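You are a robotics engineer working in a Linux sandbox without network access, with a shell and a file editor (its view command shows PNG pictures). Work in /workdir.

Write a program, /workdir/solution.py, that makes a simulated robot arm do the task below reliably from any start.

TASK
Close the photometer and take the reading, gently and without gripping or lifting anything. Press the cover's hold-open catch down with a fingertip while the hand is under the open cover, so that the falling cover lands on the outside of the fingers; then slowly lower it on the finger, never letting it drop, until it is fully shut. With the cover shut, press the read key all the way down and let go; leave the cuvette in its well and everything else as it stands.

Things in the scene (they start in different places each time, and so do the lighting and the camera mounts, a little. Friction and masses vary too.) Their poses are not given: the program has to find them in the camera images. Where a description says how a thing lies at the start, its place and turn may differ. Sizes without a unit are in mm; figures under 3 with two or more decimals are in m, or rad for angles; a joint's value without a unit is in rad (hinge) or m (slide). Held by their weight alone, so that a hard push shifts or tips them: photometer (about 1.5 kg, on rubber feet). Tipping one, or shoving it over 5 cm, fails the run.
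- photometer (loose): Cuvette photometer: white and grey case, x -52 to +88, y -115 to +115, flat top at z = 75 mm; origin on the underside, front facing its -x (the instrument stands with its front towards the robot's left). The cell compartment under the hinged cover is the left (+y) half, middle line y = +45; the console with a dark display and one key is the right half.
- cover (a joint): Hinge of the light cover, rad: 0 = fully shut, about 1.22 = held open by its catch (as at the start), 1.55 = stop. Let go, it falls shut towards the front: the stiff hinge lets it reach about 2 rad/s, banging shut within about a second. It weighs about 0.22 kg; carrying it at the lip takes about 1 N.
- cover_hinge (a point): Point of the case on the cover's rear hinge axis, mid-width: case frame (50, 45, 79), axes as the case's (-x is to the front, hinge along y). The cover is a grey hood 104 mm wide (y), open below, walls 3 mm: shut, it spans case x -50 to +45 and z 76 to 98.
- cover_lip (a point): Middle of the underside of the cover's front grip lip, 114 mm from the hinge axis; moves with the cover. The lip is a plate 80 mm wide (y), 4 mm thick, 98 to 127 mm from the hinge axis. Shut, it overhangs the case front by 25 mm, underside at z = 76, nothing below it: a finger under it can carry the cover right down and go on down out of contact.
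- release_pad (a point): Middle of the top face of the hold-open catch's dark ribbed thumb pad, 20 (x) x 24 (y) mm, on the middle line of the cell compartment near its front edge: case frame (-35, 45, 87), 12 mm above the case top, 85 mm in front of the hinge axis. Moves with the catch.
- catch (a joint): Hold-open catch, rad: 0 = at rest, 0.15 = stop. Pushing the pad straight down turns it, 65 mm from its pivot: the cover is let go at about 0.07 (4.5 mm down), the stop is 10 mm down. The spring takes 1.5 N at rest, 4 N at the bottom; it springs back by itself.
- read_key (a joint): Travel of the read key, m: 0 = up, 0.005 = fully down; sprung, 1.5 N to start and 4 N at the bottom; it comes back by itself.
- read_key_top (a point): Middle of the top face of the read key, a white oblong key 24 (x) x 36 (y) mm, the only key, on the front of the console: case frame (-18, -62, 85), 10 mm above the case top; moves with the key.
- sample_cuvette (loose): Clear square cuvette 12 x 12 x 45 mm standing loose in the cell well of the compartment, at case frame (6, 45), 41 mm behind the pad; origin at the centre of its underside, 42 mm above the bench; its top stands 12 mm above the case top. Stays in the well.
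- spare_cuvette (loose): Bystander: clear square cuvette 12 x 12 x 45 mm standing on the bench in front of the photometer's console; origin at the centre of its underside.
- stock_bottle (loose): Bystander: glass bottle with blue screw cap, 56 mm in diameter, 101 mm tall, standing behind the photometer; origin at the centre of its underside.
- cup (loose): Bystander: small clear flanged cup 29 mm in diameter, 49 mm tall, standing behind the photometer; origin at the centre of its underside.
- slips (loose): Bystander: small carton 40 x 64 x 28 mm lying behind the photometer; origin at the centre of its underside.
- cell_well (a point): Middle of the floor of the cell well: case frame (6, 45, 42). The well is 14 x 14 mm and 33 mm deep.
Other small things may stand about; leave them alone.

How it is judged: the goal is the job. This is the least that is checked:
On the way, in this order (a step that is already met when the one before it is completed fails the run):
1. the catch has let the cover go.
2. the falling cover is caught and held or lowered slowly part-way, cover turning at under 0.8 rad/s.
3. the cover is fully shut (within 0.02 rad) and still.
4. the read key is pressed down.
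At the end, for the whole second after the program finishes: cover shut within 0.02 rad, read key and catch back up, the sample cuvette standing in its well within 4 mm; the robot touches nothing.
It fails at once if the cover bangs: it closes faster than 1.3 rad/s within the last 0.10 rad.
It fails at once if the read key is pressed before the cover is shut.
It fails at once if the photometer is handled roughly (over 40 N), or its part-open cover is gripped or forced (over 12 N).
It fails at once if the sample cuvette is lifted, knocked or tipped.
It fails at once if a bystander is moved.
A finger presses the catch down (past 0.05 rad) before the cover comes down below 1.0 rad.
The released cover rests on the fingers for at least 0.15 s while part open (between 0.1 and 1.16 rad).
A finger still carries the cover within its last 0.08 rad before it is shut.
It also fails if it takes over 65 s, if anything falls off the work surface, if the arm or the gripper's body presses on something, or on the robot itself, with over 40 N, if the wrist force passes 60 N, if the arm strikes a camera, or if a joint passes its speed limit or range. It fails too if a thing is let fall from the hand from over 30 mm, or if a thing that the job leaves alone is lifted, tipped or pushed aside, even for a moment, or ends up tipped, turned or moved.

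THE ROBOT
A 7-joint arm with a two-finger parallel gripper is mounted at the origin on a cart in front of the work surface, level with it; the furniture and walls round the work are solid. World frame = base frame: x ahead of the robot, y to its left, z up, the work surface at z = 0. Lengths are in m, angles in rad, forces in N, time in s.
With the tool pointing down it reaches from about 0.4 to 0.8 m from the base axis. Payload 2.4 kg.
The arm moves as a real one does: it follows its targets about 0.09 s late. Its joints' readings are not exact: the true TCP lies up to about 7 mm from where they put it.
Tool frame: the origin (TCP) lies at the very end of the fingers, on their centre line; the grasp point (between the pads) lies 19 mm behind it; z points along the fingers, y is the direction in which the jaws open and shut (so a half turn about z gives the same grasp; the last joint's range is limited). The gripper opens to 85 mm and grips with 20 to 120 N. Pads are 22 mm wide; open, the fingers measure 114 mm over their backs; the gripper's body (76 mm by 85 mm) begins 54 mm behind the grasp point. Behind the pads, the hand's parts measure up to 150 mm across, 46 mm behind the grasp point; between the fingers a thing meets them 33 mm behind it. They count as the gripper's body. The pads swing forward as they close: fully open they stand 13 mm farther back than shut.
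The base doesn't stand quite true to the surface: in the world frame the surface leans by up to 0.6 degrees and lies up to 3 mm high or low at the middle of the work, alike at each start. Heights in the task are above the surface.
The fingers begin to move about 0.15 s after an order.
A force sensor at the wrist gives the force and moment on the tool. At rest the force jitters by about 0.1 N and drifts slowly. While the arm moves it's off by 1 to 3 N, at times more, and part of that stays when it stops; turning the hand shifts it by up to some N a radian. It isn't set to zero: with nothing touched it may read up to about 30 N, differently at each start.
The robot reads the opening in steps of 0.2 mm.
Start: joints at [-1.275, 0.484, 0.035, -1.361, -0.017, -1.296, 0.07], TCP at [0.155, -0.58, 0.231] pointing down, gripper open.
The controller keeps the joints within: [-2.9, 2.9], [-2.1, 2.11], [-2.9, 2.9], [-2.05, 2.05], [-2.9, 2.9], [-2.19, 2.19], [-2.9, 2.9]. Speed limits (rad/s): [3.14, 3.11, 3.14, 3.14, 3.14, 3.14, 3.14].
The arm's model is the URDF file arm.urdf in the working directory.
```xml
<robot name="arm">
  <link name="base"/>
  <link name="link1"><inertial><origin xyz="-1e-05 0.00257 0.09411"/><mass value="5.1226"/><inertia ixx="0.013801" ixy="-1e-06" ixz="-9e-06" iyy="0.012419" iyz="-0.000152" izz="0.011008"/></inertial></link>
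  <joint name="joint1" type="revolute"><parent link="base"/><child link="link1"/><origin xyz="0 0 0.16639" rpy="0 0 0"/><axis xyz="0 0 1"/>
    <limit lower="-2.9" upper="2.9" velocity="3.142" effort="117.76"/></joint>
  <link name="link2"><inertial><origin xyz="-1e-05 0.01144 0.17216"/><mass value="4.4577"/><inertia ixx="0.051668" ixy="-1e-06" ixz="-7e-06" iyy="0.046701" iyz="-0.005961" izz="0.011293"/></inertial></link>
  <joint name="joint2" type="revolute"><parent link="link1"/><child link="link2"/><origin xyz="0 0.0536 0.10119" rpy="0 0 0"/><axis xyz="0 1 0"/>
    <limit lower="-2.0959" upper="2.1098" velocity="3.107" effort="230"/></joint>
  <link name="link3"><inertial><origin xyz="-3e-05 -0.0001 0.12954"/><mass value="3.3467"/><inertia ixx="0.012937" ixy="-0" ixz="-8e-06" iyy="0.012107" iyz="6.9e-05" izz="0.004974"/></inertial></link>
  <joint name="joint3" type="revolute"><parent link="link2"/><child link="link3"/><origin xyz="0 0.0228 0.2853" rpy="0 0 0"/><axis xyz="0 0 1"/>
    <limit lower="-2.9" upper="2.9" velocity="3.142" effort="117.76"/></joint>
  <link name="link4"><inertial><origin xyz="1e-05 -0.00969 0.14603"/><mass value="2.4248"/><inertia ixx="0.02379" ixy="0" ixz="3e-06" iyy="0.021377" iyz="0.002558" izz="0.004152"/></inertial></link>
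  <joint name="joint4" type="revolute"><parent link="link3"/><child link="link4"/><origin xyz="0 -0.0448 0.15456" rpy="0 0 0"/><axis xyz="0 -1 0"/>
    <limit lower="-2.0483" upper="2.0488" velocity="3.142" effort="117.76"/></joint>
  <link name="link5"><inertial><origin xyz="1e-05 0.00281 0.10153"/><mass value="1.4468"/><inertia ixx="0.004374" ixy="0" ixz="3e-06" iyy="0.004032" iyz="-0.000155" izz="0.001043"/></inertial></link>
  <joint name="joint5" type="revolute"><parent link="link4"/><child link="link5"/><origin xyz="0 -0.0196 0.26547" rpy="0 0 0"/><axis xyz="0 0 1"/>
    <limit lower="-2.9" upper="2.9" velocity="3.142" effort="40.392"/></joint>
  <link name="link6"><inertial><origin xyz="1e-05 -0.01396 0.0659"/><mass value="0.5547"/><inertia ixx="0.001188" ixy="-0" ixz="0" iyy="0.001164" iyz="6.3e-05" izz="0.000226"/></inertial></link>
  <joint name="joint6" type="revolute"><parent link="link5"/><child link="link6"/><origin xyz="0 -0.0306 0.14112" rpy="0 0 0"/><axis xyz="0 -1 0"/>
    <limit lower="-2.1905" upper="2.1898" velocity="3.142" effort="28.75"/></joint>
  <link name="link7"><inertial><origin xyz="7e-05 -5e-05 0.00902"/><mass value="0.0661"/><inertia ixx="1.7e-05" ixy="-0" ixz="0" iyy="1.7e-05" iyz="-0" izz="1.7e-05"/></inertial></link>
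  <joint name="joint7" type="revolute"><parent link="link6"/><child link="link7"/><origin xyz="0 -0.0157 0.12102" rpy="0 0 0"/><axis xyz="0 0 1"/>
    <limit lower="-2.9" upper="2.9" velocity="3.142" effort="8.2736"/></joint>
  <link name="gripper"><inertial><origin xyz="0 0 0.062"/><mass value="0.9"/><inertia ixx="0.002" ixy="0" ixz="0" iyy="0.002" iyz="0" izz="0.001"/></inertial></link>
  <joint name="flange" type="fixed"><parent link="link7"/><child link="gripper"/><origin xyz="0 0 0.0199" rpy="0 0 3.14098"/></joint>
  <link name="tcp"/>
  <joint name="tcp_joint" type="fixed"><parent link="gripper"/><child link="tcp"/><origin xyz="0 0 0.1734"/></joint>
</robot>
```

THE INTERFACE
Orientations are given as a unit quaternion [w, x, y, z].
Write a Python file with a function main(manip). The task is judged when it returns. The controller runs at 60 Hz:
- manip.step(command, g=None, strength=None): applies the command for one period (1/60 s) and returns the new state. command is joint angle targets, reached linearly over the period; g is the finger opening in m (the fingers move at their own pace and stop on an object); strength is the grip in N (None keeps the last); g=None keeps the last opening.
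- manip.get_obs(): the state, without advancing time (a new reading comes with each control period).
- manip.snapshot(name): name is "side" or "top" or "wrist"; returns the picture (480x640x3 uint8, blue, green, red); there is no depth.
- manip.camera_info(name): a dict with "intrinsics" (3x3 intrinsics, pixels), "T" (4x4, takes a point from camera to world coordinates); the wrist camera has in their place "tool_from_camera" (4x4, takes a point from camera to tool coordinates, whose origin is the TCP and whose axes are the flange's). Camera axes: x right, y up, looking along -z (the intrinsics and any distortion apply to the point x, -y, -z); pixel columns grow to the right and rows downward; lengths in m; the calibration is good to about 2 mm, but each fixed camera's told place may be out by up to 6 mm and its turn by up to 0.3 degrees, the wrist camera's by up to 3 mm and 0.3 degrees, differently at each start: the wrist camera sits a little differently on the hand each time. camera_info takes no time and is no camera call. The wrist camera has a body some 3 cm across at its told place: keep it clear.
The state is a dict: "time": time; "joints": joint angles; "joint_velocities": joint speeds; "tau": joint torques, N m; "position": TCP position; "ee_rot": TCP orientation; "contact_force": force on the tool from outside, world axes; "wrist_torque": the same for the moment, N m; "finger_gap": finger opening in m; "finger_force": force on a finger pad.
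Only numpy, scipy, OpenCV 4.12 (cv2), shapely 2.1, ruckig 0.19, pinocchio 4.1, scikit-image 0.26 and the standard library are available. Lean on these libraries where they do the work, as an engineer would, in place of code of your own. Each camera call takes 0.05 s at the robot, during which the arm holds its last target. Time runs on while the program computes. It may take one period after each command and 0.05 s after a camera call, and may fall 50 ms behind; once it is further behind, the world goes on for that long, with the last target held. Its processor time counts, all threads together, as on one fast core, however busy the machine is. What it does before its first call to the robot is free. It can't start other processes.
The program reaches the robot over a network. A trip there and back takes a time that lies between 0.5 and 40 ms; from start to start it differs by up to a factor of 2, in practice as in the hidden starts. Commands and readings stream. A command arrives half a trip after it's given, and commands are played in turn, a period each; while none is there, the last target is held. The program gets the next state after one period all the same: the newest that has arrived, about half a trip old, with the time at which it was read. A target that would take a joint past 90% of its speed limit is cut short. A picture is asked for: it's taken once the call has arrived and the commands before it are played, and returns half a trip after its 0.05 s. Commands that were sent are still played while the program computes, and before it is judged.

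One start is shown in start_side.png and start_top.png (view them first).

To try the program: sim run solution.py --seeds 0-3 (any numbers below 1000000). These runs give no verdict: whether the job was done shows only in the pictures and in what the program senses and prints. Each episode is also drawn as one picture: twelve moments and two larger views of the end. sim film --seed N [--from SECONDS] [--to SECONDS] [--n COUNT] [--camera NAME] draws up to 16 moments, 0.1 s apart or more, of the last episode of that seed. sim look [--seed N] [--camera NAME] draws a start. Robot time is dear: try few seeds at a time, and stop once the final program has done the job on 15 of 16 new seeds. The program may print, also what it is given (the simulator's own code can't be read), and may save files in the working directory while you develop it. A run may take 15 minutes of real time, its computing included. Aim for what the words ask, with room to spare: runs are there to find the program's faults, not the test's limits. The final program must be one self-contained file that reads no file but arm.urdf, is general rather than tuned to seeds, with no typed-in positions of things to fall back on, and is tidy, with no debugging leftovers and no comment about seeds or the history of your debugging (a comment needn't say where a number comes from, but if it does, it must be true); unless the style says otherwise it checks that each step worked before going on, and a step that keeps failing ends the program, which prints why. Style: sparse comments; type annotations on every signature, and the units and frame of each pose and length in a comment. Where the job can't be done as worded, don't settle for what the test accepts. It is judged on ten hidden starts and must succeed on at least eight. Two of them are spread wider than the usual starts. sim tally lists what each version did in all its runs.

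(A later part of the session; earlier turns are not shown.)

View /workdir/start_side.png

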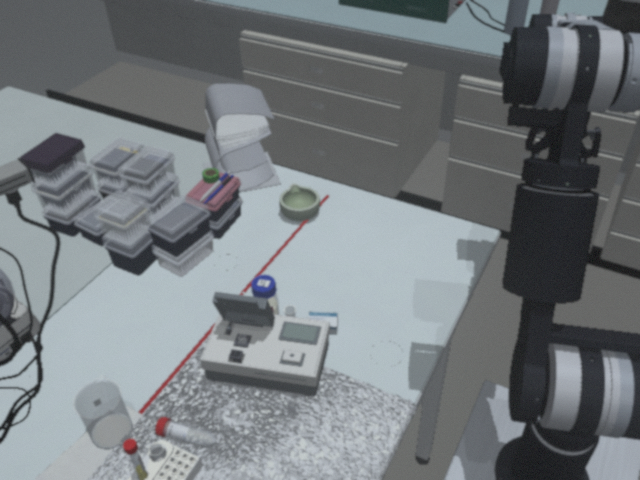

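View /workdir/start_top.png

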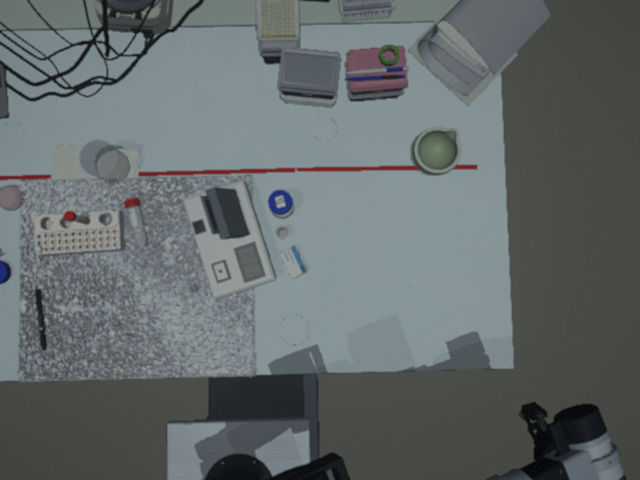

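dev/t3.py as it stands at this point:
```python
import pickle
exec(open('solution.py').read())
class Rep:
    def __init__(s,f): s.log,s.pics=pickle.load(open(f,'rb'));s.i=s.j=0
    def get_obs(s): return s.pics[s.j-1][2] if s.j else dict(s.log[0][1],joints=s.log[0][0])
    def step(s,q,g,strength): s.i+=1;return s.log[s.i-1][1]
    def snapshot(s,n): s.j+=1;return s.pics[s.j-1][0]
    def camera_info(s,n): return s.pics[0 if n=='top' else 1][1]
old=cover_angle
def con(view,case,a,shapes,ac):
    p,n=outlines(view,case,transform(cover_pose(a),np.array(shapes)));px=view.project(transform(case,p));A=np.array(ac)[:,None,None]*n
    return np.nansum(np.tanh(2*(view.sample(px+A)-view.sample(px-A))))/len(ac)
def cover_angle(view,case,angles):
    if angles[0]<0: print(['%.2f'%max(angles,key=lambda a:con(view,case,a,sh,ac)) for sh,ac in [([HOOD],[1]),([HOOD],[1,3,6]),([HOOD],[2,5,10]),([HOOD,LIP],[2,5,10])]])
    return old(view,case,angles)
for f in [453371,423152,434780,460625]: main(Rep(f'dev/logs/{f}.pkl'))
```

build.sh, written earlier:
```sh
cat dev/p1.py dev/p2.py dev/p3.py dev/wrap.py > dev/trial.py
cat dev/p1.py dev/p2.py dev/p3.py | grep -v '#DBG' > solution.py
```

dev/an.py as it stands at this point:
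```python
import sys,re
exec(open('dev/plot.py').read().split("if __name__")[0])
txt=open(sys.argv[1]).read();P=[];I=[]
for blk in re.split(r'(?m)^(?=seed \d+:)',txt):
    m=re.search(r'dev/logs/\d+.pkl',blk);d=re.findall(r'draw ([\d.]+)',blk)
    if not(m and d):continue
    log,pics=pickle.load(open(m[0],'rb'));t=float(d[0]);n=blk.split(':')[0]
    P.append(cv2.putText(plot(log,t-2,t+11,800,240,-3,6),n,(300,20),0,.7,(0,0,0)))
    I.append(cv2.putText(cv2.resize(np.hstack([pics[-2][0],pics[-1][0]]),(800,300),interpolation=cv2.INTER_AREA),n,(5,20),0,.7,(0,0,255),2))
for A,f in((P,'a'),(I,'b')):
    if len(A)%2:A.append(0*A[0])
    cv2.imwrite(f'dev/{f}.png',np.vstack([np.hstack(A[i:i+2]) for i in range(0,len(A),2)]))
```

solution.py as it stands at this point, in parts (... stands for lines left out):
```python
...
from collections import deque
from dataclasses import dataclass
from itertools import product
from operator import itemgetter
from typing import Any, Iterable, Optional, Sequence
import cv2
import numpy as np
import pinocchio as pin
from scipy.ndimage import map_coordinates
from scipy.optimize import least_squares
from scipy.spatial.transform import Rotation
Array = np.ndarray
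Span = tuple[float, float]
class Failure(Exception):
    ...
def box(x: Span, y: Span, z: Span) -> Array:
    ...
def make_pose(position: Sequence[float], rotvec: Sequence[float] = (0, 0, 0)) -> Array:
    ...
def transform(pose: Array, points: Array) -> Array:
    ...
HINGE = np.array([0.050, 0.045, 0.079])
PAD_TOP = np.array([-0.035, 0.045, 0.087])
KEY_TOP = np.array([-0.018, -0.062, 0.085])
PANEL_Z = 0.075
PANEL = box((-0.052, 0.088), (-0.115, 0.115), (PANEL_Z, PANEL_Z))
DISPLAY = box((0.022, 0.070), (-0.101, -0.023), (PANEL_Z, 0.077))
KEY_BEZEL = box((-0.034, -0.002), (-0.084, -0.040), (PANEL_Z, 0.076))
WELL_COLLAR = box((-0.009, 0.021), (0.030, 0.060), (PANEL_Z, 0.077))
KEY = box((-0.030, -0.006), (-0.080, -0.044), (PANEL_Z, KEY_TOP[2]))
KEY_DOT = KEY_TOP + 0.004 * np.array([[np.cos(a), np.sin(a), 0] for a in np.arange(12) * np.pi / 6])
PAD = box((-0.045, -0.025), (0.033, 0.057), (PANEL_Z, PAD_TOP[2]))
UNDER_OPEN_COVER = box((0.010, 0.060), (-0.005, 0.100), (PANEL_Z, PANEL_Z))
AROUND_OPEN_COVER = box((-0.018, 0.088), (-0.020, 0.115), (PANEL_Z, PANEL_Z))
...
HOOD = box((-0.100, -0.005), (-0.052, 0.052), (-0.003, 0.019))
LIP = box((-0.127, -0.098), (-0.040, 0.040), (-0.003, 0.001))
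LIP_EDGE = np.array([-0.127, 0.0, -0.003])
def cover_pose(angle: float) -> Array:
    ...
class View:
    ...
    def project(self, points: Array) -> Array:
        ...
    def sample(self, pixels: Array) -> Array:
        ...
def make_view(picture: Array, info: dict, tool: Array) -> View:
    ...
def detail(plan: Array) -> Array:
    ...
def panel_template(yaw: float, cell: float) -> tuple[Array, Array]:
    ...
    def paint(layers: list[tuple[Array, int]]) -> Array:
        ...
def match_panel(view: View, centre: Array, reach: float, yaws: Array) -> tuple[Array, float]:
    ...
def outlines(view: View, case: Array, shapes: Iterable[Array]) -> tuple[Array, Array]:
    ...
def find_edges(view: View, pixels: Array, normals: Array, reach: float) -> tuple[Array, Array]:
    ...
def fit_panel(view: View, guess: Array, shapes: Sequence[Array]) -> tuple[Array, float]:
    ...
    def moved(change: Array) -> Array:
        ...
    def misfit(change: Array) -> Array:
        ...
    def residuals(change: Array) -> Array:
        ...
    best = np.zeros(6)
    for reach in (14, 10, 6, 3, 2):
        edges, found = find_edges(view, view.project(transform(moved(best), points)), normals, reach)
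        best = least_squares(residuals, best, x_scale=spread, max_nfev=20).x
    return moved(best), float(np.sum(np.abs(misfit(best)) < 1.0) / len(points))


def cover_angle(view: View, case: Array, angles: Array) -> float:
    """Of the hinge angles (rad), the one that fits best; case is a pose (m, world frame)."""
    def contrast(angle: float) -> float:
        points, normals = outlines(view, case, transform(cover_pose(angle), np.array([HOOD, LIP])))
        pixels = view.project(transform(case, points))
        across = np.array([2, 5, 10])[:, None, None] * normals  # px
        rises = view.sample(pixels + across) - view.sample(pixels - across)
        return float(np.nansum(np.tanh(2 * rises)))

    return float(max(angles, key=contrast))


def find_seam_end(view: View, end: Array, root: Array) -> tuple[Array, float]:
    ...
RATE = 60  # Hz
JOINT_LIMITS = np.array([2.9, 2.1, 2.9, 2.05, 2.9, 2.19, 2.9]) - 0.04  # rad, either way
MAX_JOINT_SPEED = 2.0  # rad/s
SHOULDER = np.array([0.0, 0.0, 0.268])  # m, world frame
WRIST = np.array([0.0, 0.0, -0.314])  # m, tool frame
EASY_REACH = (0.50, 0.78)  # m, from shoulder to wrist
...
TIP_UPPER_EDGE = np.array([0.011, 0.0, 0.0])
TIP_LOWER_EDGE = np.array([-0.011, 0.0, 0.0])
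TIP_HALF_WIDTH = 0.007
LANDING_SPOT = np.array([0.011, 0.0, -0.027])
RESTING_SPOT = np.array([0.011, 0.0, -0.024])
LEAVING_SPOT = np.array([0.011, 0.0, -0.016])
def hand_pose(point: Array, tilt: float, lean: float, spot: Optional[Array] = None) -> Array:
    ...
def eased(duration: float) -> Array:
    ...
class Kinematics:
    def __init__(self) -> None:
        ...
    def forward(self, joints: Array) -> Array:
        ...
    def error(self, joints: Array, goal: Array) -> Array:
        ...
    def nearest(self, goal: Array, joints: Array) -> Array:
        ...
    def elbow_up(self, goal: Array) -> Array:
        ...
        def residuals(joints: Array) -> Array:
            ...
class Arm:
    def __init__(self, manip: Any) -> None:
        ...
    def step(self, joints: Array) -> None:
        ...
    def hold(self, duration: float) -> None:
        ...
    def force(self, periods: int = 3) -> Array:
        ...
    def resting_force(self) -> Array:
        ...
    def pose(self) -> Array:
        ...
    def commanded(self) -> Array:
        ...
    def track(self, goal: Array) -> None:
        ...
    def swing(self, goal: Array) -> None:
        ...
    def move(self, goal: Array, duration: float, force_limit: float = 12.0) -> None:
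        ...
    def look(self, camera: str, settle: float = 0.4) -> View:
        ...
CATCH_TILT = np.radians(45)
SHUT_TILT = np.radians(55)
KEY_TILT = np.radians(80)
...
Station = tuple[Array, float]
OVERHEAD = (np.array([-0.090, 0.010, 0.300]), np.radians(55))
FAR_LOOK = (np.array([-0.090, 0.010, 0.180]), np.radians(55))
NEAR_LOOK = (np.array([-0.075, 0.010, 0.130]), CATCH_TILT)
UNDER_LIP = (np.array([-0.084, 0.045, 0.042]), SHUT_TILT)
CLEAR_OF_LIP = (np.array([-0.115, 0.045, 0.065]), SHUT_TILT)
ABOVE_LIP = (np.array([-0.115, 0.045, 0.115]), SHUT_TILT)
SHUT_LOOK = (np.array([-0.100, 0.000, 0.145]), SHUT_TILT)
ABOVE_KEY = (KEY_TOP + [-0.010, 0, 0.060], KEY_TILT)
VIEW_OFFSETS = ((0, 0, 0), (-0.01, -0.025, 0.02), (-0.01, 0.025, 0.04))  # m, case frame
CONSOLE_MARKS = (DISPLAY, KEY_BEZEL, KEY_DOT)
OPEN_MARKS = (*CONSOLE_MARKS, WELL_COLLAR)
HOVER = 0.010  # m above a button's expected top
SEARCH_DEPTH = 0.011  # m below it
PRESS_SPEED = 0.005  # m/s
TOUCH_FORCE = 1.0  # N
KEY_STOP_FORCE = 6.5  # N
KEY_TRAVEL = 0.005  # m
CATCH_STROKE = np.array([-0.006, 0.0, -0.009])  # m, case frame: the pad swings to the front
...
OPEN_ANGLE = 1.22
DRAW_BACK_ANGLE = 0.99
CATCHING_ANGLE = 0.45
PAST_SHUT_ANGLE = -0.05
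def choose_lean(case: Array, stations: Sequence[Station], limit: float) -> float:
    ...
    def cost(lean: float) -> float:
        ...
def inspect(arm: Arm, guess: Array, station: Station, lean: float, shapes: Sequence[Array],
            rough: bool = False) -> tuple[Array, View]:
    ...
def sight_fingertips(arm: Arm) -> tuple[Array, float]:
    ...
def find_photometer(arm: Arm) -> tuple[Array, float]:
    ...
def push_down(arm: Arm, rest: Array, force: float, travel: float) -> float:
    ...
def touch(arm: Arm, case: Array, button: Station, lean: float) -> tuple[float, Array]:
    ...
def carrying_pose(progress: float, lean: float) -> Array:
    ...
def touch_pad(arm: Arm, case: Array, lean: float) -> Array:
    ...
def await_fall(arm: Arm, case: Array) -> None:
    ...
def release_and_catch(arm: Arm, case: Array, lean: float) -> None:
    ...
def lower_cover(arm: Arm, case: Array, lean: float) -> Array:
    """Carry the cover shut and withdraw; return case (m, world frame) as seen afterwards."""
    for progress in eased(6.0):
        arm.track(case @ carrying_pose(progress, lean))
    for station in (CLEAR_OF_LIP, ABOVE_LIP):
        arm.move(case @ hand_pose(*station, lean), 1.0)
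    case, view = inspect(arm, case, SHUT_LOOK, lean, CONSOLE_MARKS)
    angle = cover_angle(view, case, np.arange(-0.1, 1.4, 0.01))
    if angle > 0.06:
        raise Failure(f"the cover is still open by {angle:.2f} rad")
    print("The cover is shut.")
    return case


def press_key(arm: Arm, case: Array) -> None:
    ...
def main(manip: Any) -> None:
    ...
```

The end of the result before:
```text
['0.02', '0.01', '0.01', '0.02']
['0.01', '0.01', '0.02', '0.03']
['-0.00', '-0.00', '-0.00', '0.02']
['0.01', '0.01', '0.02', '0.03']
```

```bash
cd /workdir; python3 - <<'E'
s=open('dev/p1.py').read()
s=s.replace('''angles: Array) -> float:
    """Of the hinge angles (rad), the one that fits best; case is a pose (m, world frame)."""
''','''angles: Array,
                parts: Sequence[Array] = (HOOD, LIP)) -> float:
    """Of the hinge angles (rad), the one at which the parts (m, cover frame) fit the picture best.

    case is the case's pose (m, world frame).
    """
''').replace("np.array([HOOD, LIP])","np.array(parts)")
open('dev/p1.py','w').write(s)
s=open('dev/p3.py').read()
s=s.replace("np.arange(-0.1, 1.4, 0.01))","np.arange(-0.1, 1.4, 0.01), parts=[HOOD])").replace('print("The cover is shut.")','print(f"The cover is shut, seen at {angle:.2f} rad.")')
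open('dev/p3.py','w').write(s)
E
sh dev/build.sh; sed -i '/^old=/,/return old/d' dev/t3.py; python3 dev/t3.py | tail -3 && sim run solution.py --seeds 200-207 | tee dev/f1.txt
```

```text
The cover rests on the fingers at 0.43 rad.
The cover is shut, seen at 0.02 rad.
The read key went 5.5 mm down to its stop and was let go.
seed 200: ran (40.08 s, 1.44 s of it while the program computed)
  peaks (forces smoothed over 0.04 s; joint_speed as a share of its limit): {'wrist_N': 9.89, 'joint_speed': 0.31}
  printed:
    The cover rests on the fingers at 0.43 rad.
    The cover is shut, seen at 0.02 rad.
    The read key went 5.3 mm down to its stop and was let go.
seed 201: ran (40.1 s, 1.42 s of it while the program computed)
  peaks (forces smoothed over 0.04 s; joint_speed as a share of its limit): {'wrist_N': 9.31, 'joint_speed': 0.31}
  printed:
    The cover rests on the fingers at 0.43 rad.
    The cover is shut, seen at 0.01 rad.
    The read key went 5.3 mm down to its stop and was let go.
seed 202: ran (39.63 s, 1.43 s of it while the program computed)
  peaks (forces smoothed over 0.04 s; joint_speed as a share of its limit): {'wrist_N': 9.86, 'joint_speed': 0.3}
  printed:
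    The cover rests on the fingers at 0.43 rad.
    The cover is shut, seen at 0.01 rad.
    The read key went 5.3 mm down to its stop and was let go.
seed 203: ran (39.76 s, 1.41 s of it while the program computed)
  peaks (forces smoothed over 0.04 s; joint_speed as a share of its limit): {'wrist_N': 9.08, 'joint_speed': 0.31}
  printed:
    The cover rests on the fingers at 0.43 rad.
    The cover is shut, seen at 0.02 rad.
    The read key went 5.3 mm down to its stop and was let go.
seed 204: ran (40.05 s, 1.4 s of it while the program computed)
  peaks (forces smoothed over 0.04 s; joint_speed as a share of its limit): {'wrist_N': 10.32, 'joint_speed': 0.32}
  printed:
    The cover rests on the fingers at 0.43 rad.
    The cover is shut, seen at 0.03 rad.
    The read key went 5.3 mm down to its stop and was let go.
seed 205: ran (45.17 s, 1.49 s of it while the program computed)
  peaks (forces smoothed over 0.04 s; joint_speed as a share of its limit): {'wrist_N': 9.3, 'joint_speed': 0.3}
  printed:
    The catch still holds the cover at 0.99 rad.
    The cover rests on the fingers at 0.45 rad.
    The cover is shut, seen at 0.01 rad.
    The read key went 5.7 mm down to its stop and was let go.
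seed 206: ran (40.23 s, 1.37 s of it while the program computed)
  peaks (forces smoothed over 0.04 s; joint_speed as a share of its limit): {'wrist_N': 9.74, 'joint_speed': 0.32}
  printed:
    The cover rests on the fingers at 0.43 rad.
    The cover is shut, seen at 0.01 rad.
    The read key went 5.3 mm down to its stop and was let go.
seed 207: ran (40.51 s, 1.42 s of it while the program computed)
  peaks (forces smoothed over 0.04 s; joint_speed as a share of its limit): {'wrist_N': 9.29, 'joint_speed': 0.32}
  printed:
    The cover rests on the fingers at 0.39 rad.
    The cover is shut, seen at 0.01 rad.
    The read key went 5.6 mm down to its stop and was let go.
seed 200 drawn, picture: /workdir/pics/film_36_200.png
seed 201 drawn, picture: /workdir/pics/film_36_201.png
seed 202 drawn, picture: /workdir/pics/film_36_202.png
seed 203 drawn, picture: /workdir/pics/film_36_203.png
seed 204 drawn, picture: /workdir/pics/film_36_204.png
seed 205 drawn, picture: /workdir/pics/film_36_205.png
seed 206 drawn, picture: /workdir/pics/film_36_206.png
seed 207 drawn, picture: /workdir/pics/film_36_207.png
8 run
```

```bash
cd /workdir; f(){ sim film "$@" | grep -o '/workdir.*png'; }; a=$(f --seed 205 --from 17.2 --to 18.4 --n 12 --camera wrist); b=$(f --seed 205 --from 22.5 --to 23.7 --n 12 --camera wrist); python3 -c "
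import cv2,numpy as np
cv2.imwrite('dev/a.png',np.vstack([cv2.imread('$a'),cv2.imread('$b')]))"
```

View /workdir/dev/a.png

View /workdir/pics/film_36_204.png

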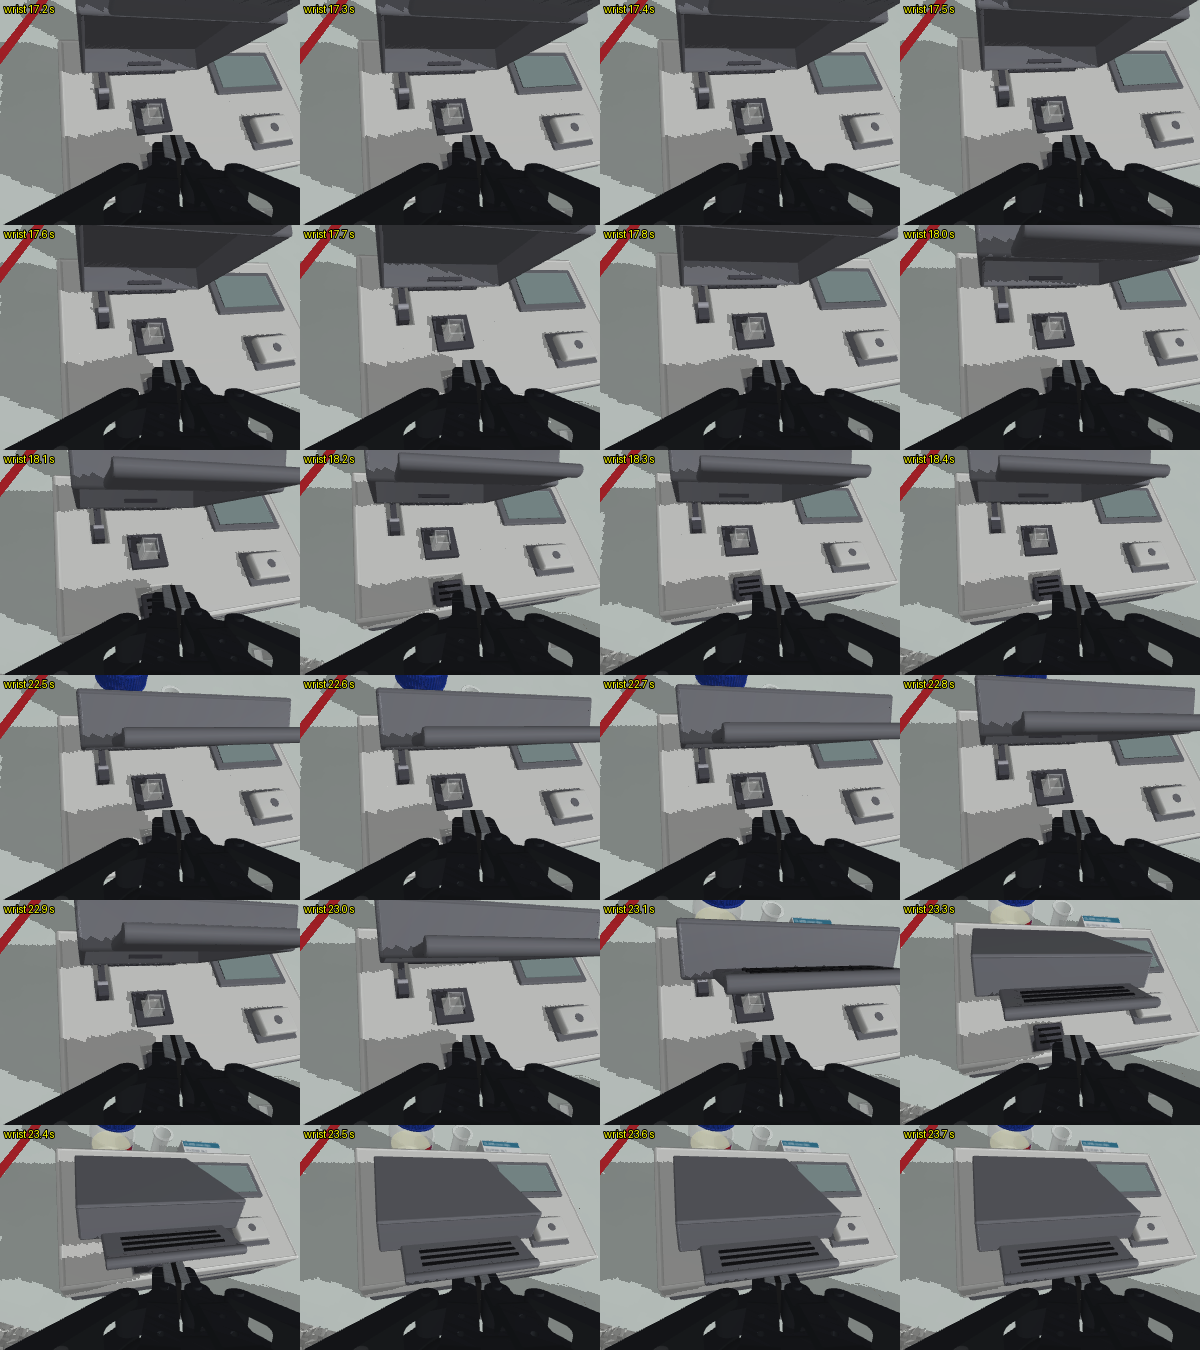

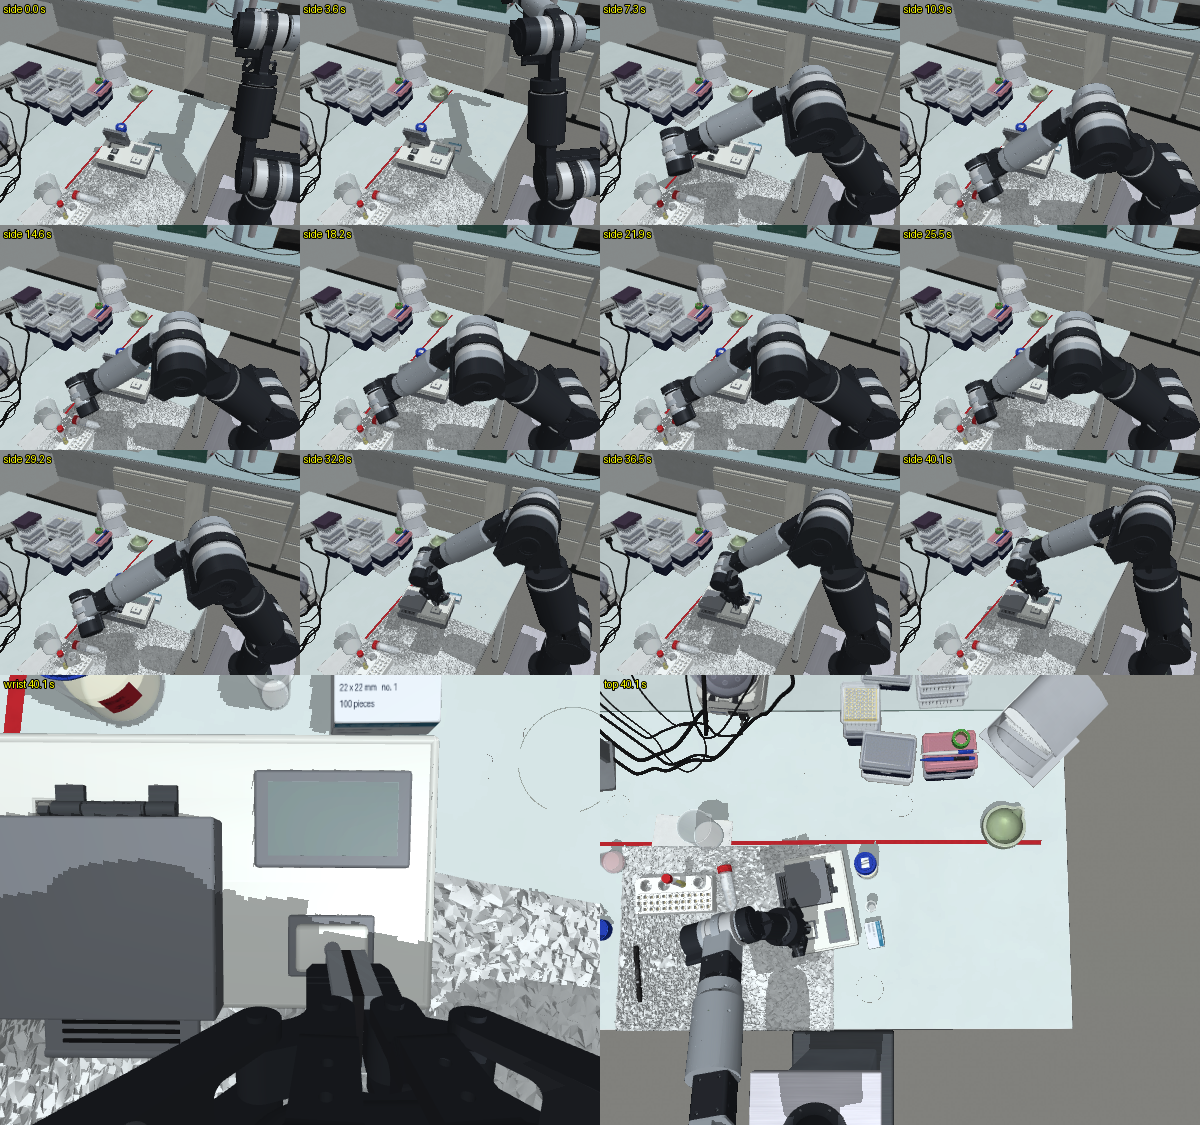

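```bash
cd /workdir; sim run solution.py --seeds 208-215 | tee dev/f2.txt | grep -v 'drawn\|printed'; python3 - <<'E'
import re,cv2,numpy as np,subprocess
t=open('dev/f1.txt').read()+open('dev/f2.txt').read();A=[];B=[]
for s,p in re.findall(r'seed (\d+) drawn, picture: (\S+)',t):
    im=cv2.imread(p);A.append(cv2.putText(np.hstack([im[:225,:230],im[450:675,900:1130],im[810:1035,620:960]]),s,(5,40),0,.7,(0,0,255),2))
    a=19+(5 if 'still holds' in t.split(f'seed {s}:')[1].split('seed')[0] else 0)
    o=subprocess.run(f'sim film --seed {s} --from {a} --to {a+6} --n 4 --camera wrist',shell=True,capture_output=True,text=True).stdout
    w=cv2.imread(re.search(r'/workdir\S+png',o)[0]);w=cv2.resize(w,(900,round(900*w.shape[0]/w.shape[1])),interpolation=cv2.INTER_AREA);B.append(cv2.putText(w,s,(5,40),0,.7,(0,0,255),2))
for X,f in((A,'a'),(B,'b')):cv2.imwrite(f'dev/{f}.png',np.vstack([np.hstack(X[i:i+2]) for i in range(0,16,2)]))
E
sim tally | tail -8; grep -c 'DBG\|seed' solution.py
```

View /workdir/dev/a.png

View /workdir/dev/b.png

```text
seed 208: ran (40.58 s, 1.4 s of it while the program computed)
  peaks (forces smoothed over 0.04 s; joint_speed as a share of its limit): {'wrist_N': 9.17, 'joint_speed': 0.31}
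    The cover rests on the fingers at 0.43 rad.
    The cover is shut, seen at 0.02 rad.
    The read key went 5.4 mm down to its stop and was let go.
seed 209: ran (40.53 s, 1.48 s of it while the program computed)
  peaks (forces smoothed over 0.04 s; joint_speed as a share of its limit): {'wrist_N': 9.17, 'joint_speed': 0.31}
    The cover rests on the fingers at 0.43 rad.
    The cover is shut, seen at -0.00 rad.
    The read key went 5.4 mm down to its stop and was let go.
seed 210: ran (40.18 s, 1.44 s of it while the program computed)
  peaks (forces smoothed over 0.04 s; joint_speed as a share of its limit): {'wrist_N': 9.53, 'joint_speed': 0.31}
    The cover rests on the fingers at 0.43 rad.
    The cover is shut, seen at 0.02 rad.
    The read key went 5.3 mm down to its stop and was let go.
seed 211: ran (39.86 s, 1.44 s of it while the program computed)
  peaks (forces smoothed over 0.04 s; joint_speed as a share of its limit): {'wrist_N': 9.75, 'joint_speed': 0.28}
    The cover rests on the fingers at 0.45 rad.
    The cover is shut, seen at 0.01 rad.
    The read key went 5.4 mm down to its stop and was let go.
seed 212: ran (39.86 s, 1.44 s of it while the program computed)
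  peaks (forces smoothed over 0.04 s; joint_speed as a share of its limit): {'wrist_N': 10.16, 'joint_speed': 0.3}
    The cover rests on the fingers at 0.39 rad.
    The cover is shut, seen at 0.02 rad.
    The read key went 5.3 mm down to its stop and was let go.
seed 213: ran (40.26 s, 1.42 s of it while the program computed)
  peaks (forces smoothed over 0.04 s; joint_speed as a share of its limit): {'wrist_N': 9.36, 'joint_speed': 0.33}
    The cover rests on the fingers at 0.43 rad.
    The cover is shut, seen at 0.01 rad.
    The read key went 5.6 mm down to its stop and was let go.
seed 214: ran (39.86 s, 1.44 s of it while the program computed)
  peaks (forces smoothed over 0.04 s; joint_speed as a share of its limit): {'wrist_N': 9.6, 'joint_speed': 0.31}
    The cover rests on the fingers at 0.40 rad.
    The cover is shut, seen at 0.01 rad.
    The read key went 5.7 mm down to its stop and was let go.
seed 215: ran (39.79 s, 1.42 s of it while the program computed)
  peaks (forces smoothed over 0.04 s; joint_speed as a share of its limit): {'wrist_N': 9.41, 'joint_speed': 0.3}
    The cover rests on the fingers at 0.43 rad.
    The cover is shut, seen at 0.01 rad.
    The read key went 5.4 mm down to its stop and was let go.
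8 run
version 6, dev/trial.py: 3 runs, on seeds 1,14,20; peak wrist force 12 N, highest fall 0 mm, largest shift of a thing to be left alone 2 mm
version 7, dev/early.py: 2 runs, on seeds 1,20; peak wrist force 7 N, highest fall 0 mm, largest shift of a thing to be left alone 0 mm
version 8, dev/trial.py: 2 runs, on seeds 11,14; peak wrist force 10 N, highest fall 0 mm, largest shift of a thing to be left alone 0 mm
version 9, dev/trial.py: 4 runs, on seeds 2,13,44,48; peak wrist force 1 N, highest fall 0 mm, largest shift of a thing to be left alone 0 mm
version 10, dev/trial.py: 4 runs, on seeds 2,13,44,48; peak wrist force 10 N, highest fall 0 mm, largest shift of a thing to be left alone 2 mm
version 11, dev/trial.py: 2 runs, on seeds 21,44; peak wrist force 10 N, highest fall 0 mm, largest shift of a thing to be left alone 0 mm
version 12, dev/trial.py: 4 runs, on seeds 21,100-102; peak wrist force 10 N, highest fall 0 mm, largest shift of a thing to be left alone 0 mm
version 13, solution.py as it stands: 16 runs, on seeds 200-215; peak wrist force 10 N, highest fall 0 mm, largest shift of a thing to be left alone 0 mm
0
```

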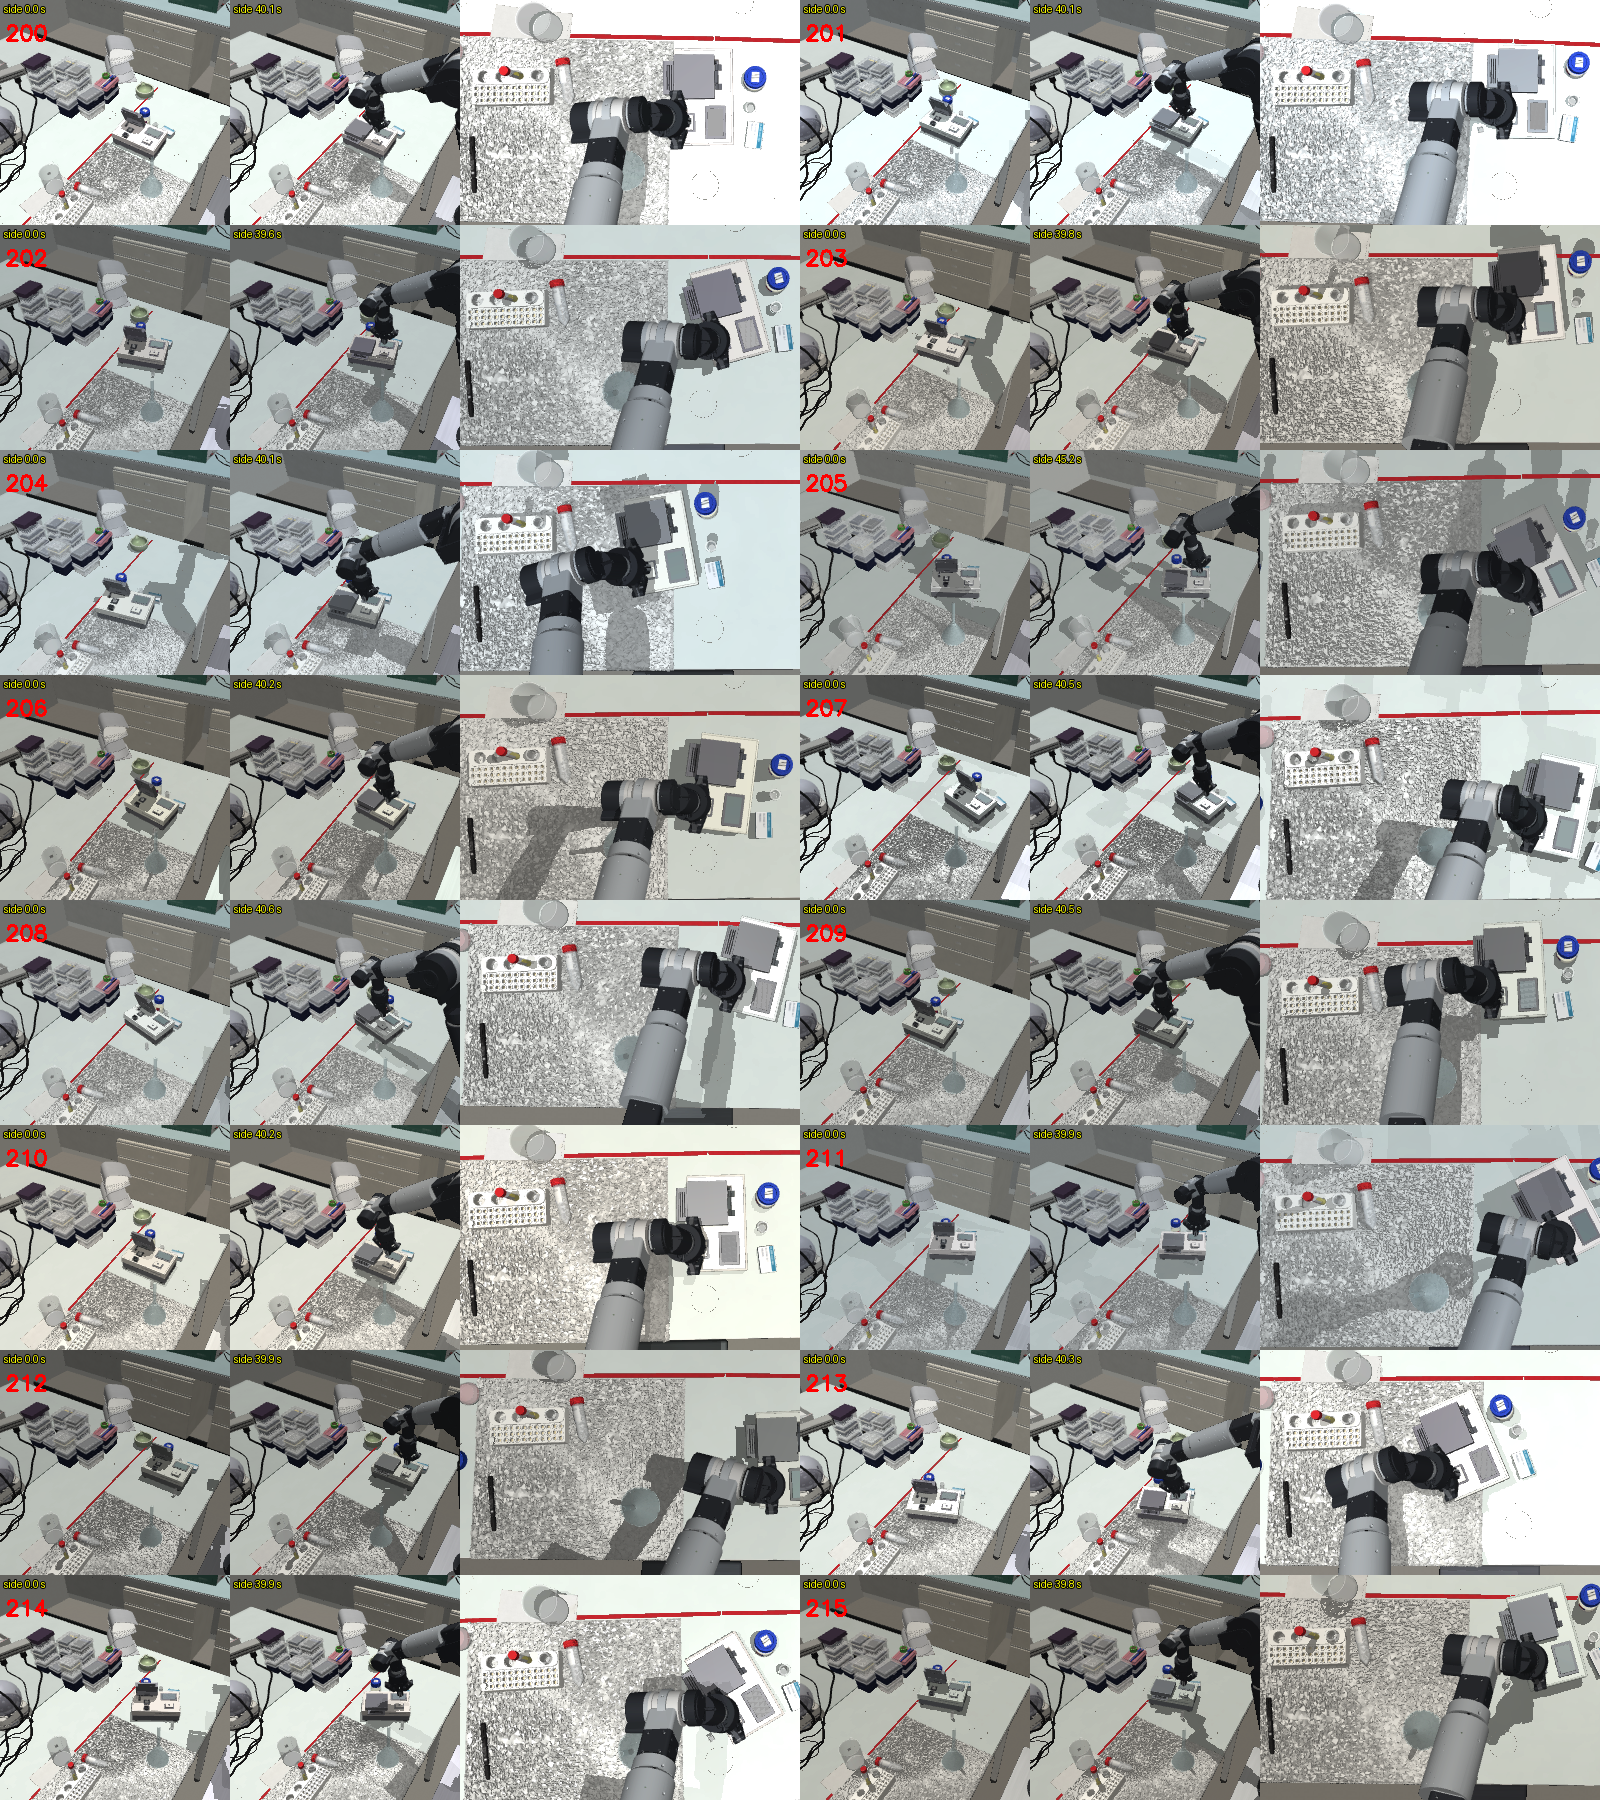

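```text
read_image /workdir/dev/b.png failed: ret.returncode=1, ret.stderr=b'convert: the picture is 1800x5400 pixels; each side may be at most 4096\n'
```

```bash
cd /workdir; python3 - <<'E'
import cv2,numpy as np,subprocess,re
im=cv2.imread('dev/b.png');T=[im[r*675:(r+1)*675,c*900:(c+1)*900] for r in range(8) for c in range(2)]
T=[cv2.resize(t,(480,360),interpolation=cv2.INTER_AREA) for t in T]
cv2.imwrite('dev/c.png',np.vstack([np.hstack(T[i:i+4]) for i in range(0,16,4)]))
R=[]
for s in (2,13,48):
    row=[]
    for cam in('top','side'):
        o=subprocess.run(f'sim film --seed {s} --from 0.5 --to 39.5 --n 2 --camera {cam}',shell=True,capture_output=True,text=True).stdout
        w=cv2.imread(re.search(r'/workdir\S+png',o)[0]);h=w.shape[1]//2;a,b=w[:450,:h],w[:450,h:];d=cv2.absdiff(a,b).max(2)>6;a=a.copy();a[d]=a[d]//2+np.uint8([0,0,127]);row.append(a)
    R.append(np.hstack(row))
cv2.imwrite('dev/a.png',np.vstack(R))
E
```

View /workdir/dev/c.png

View /workdir/dev/a.png

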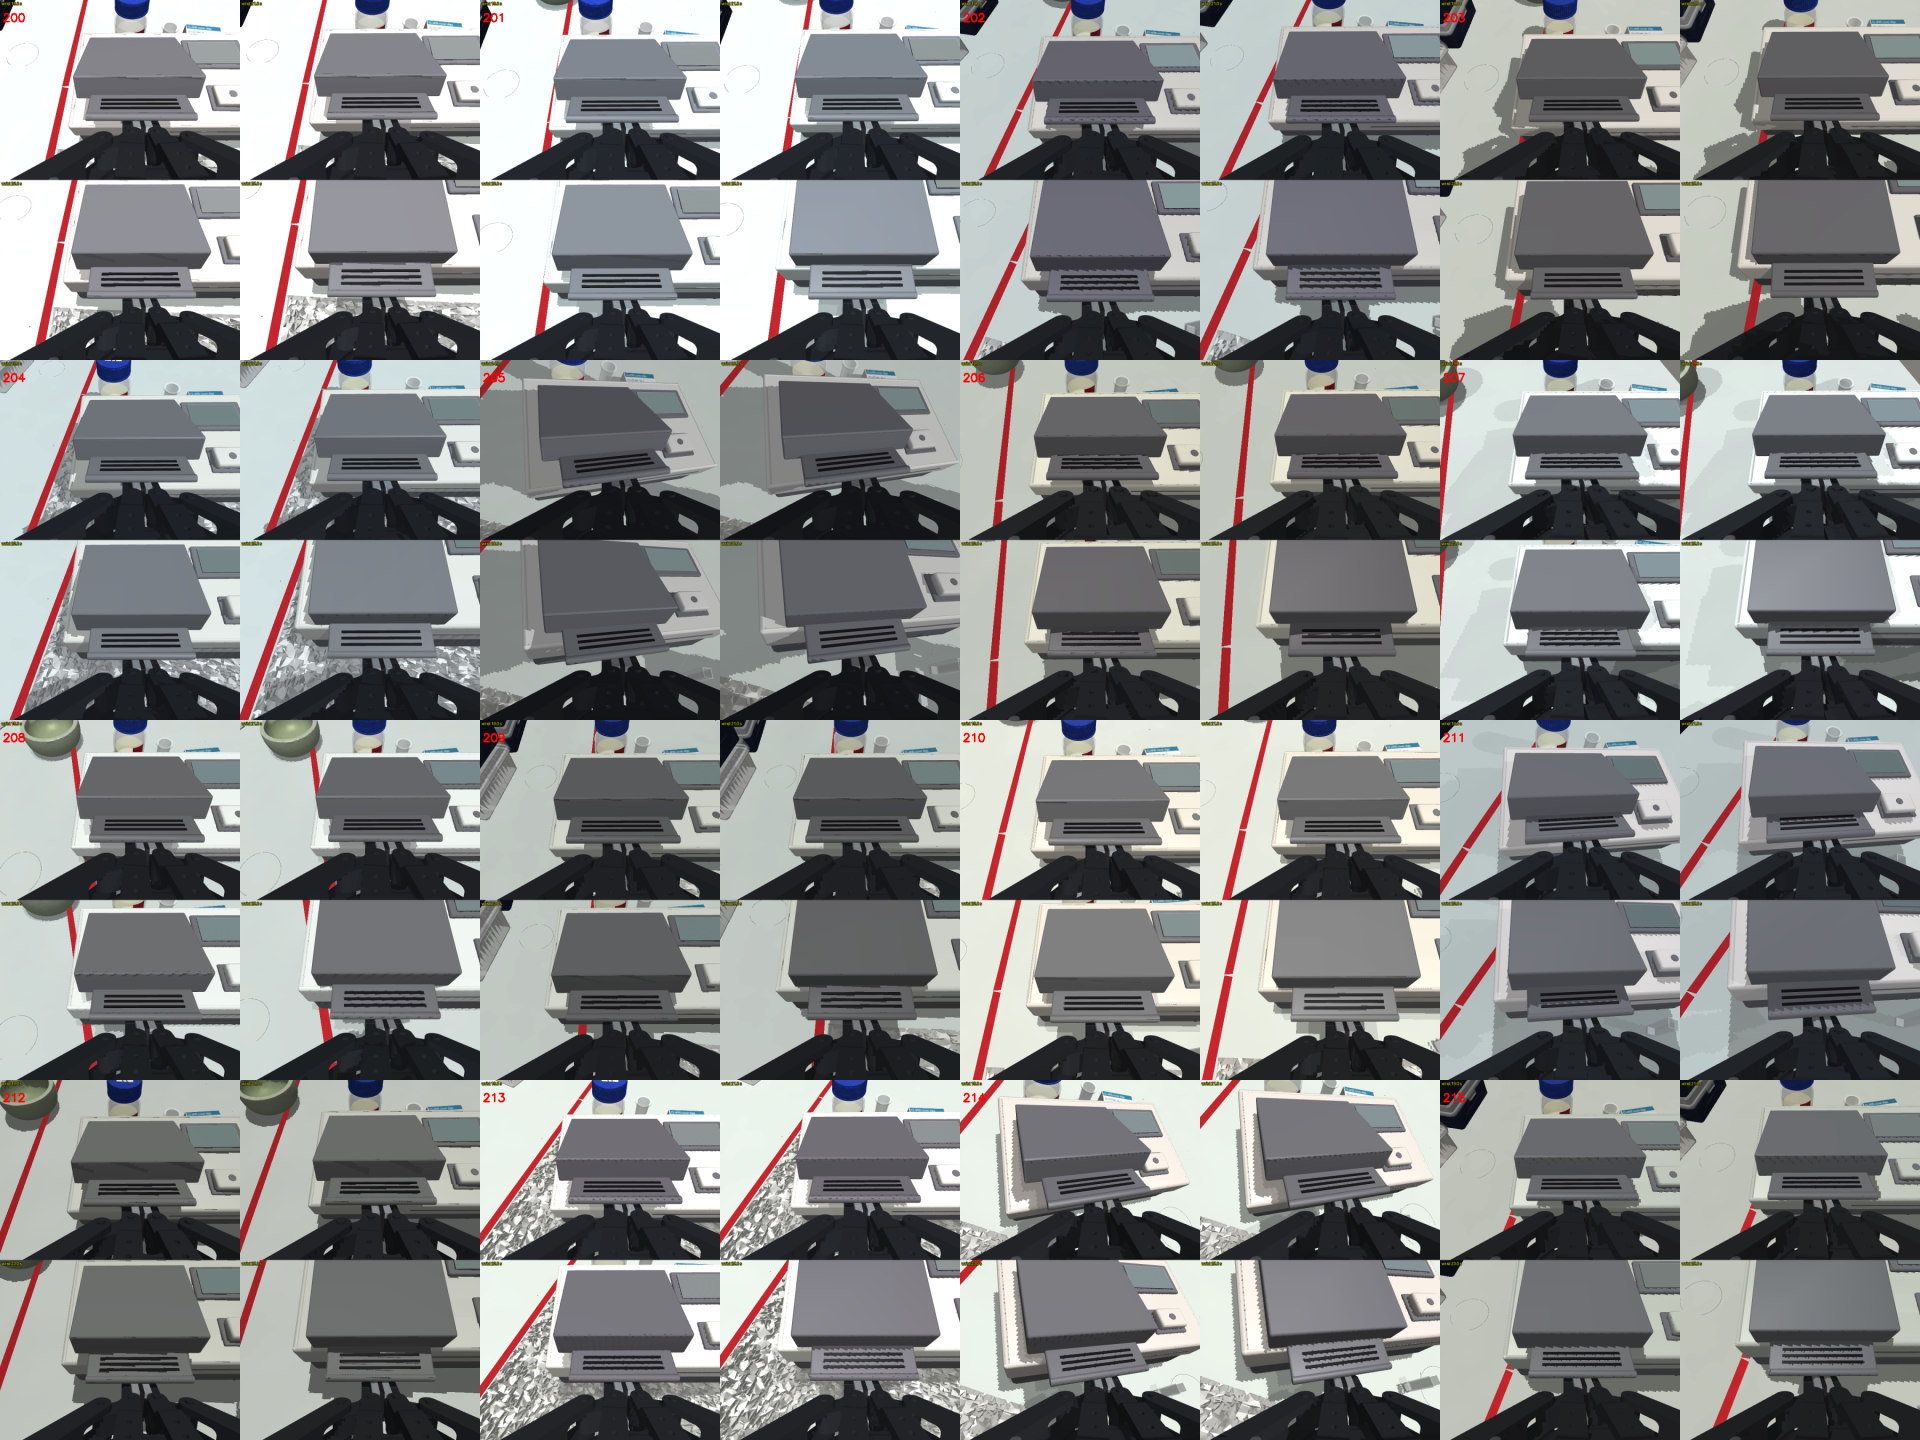

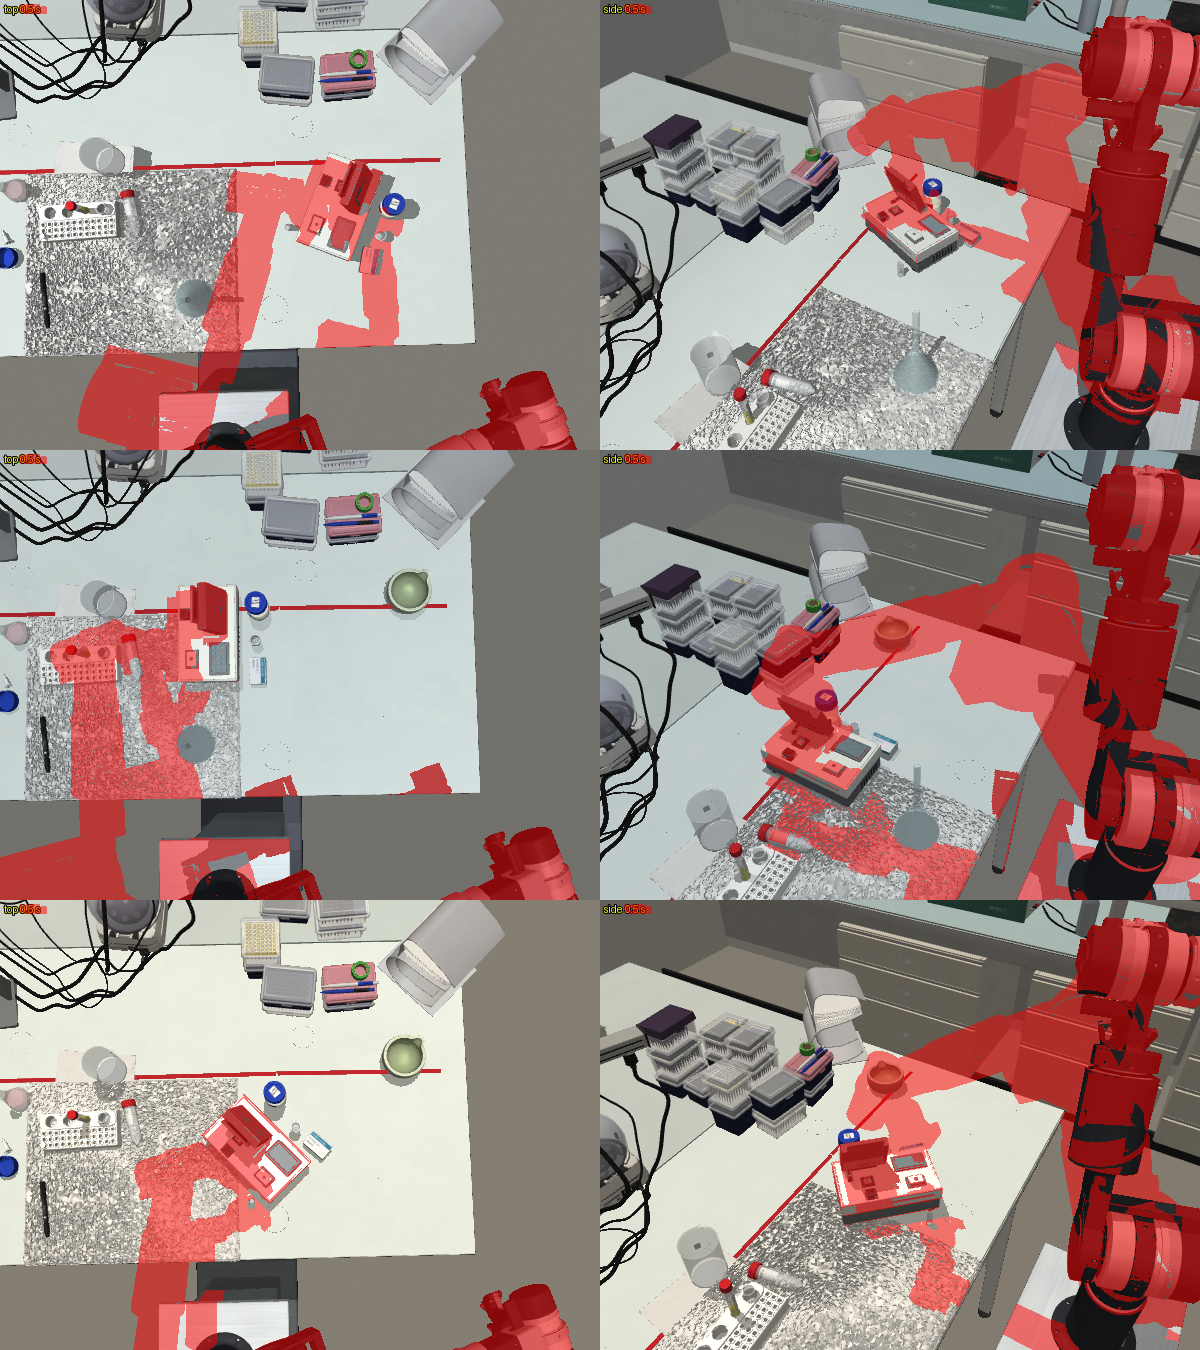

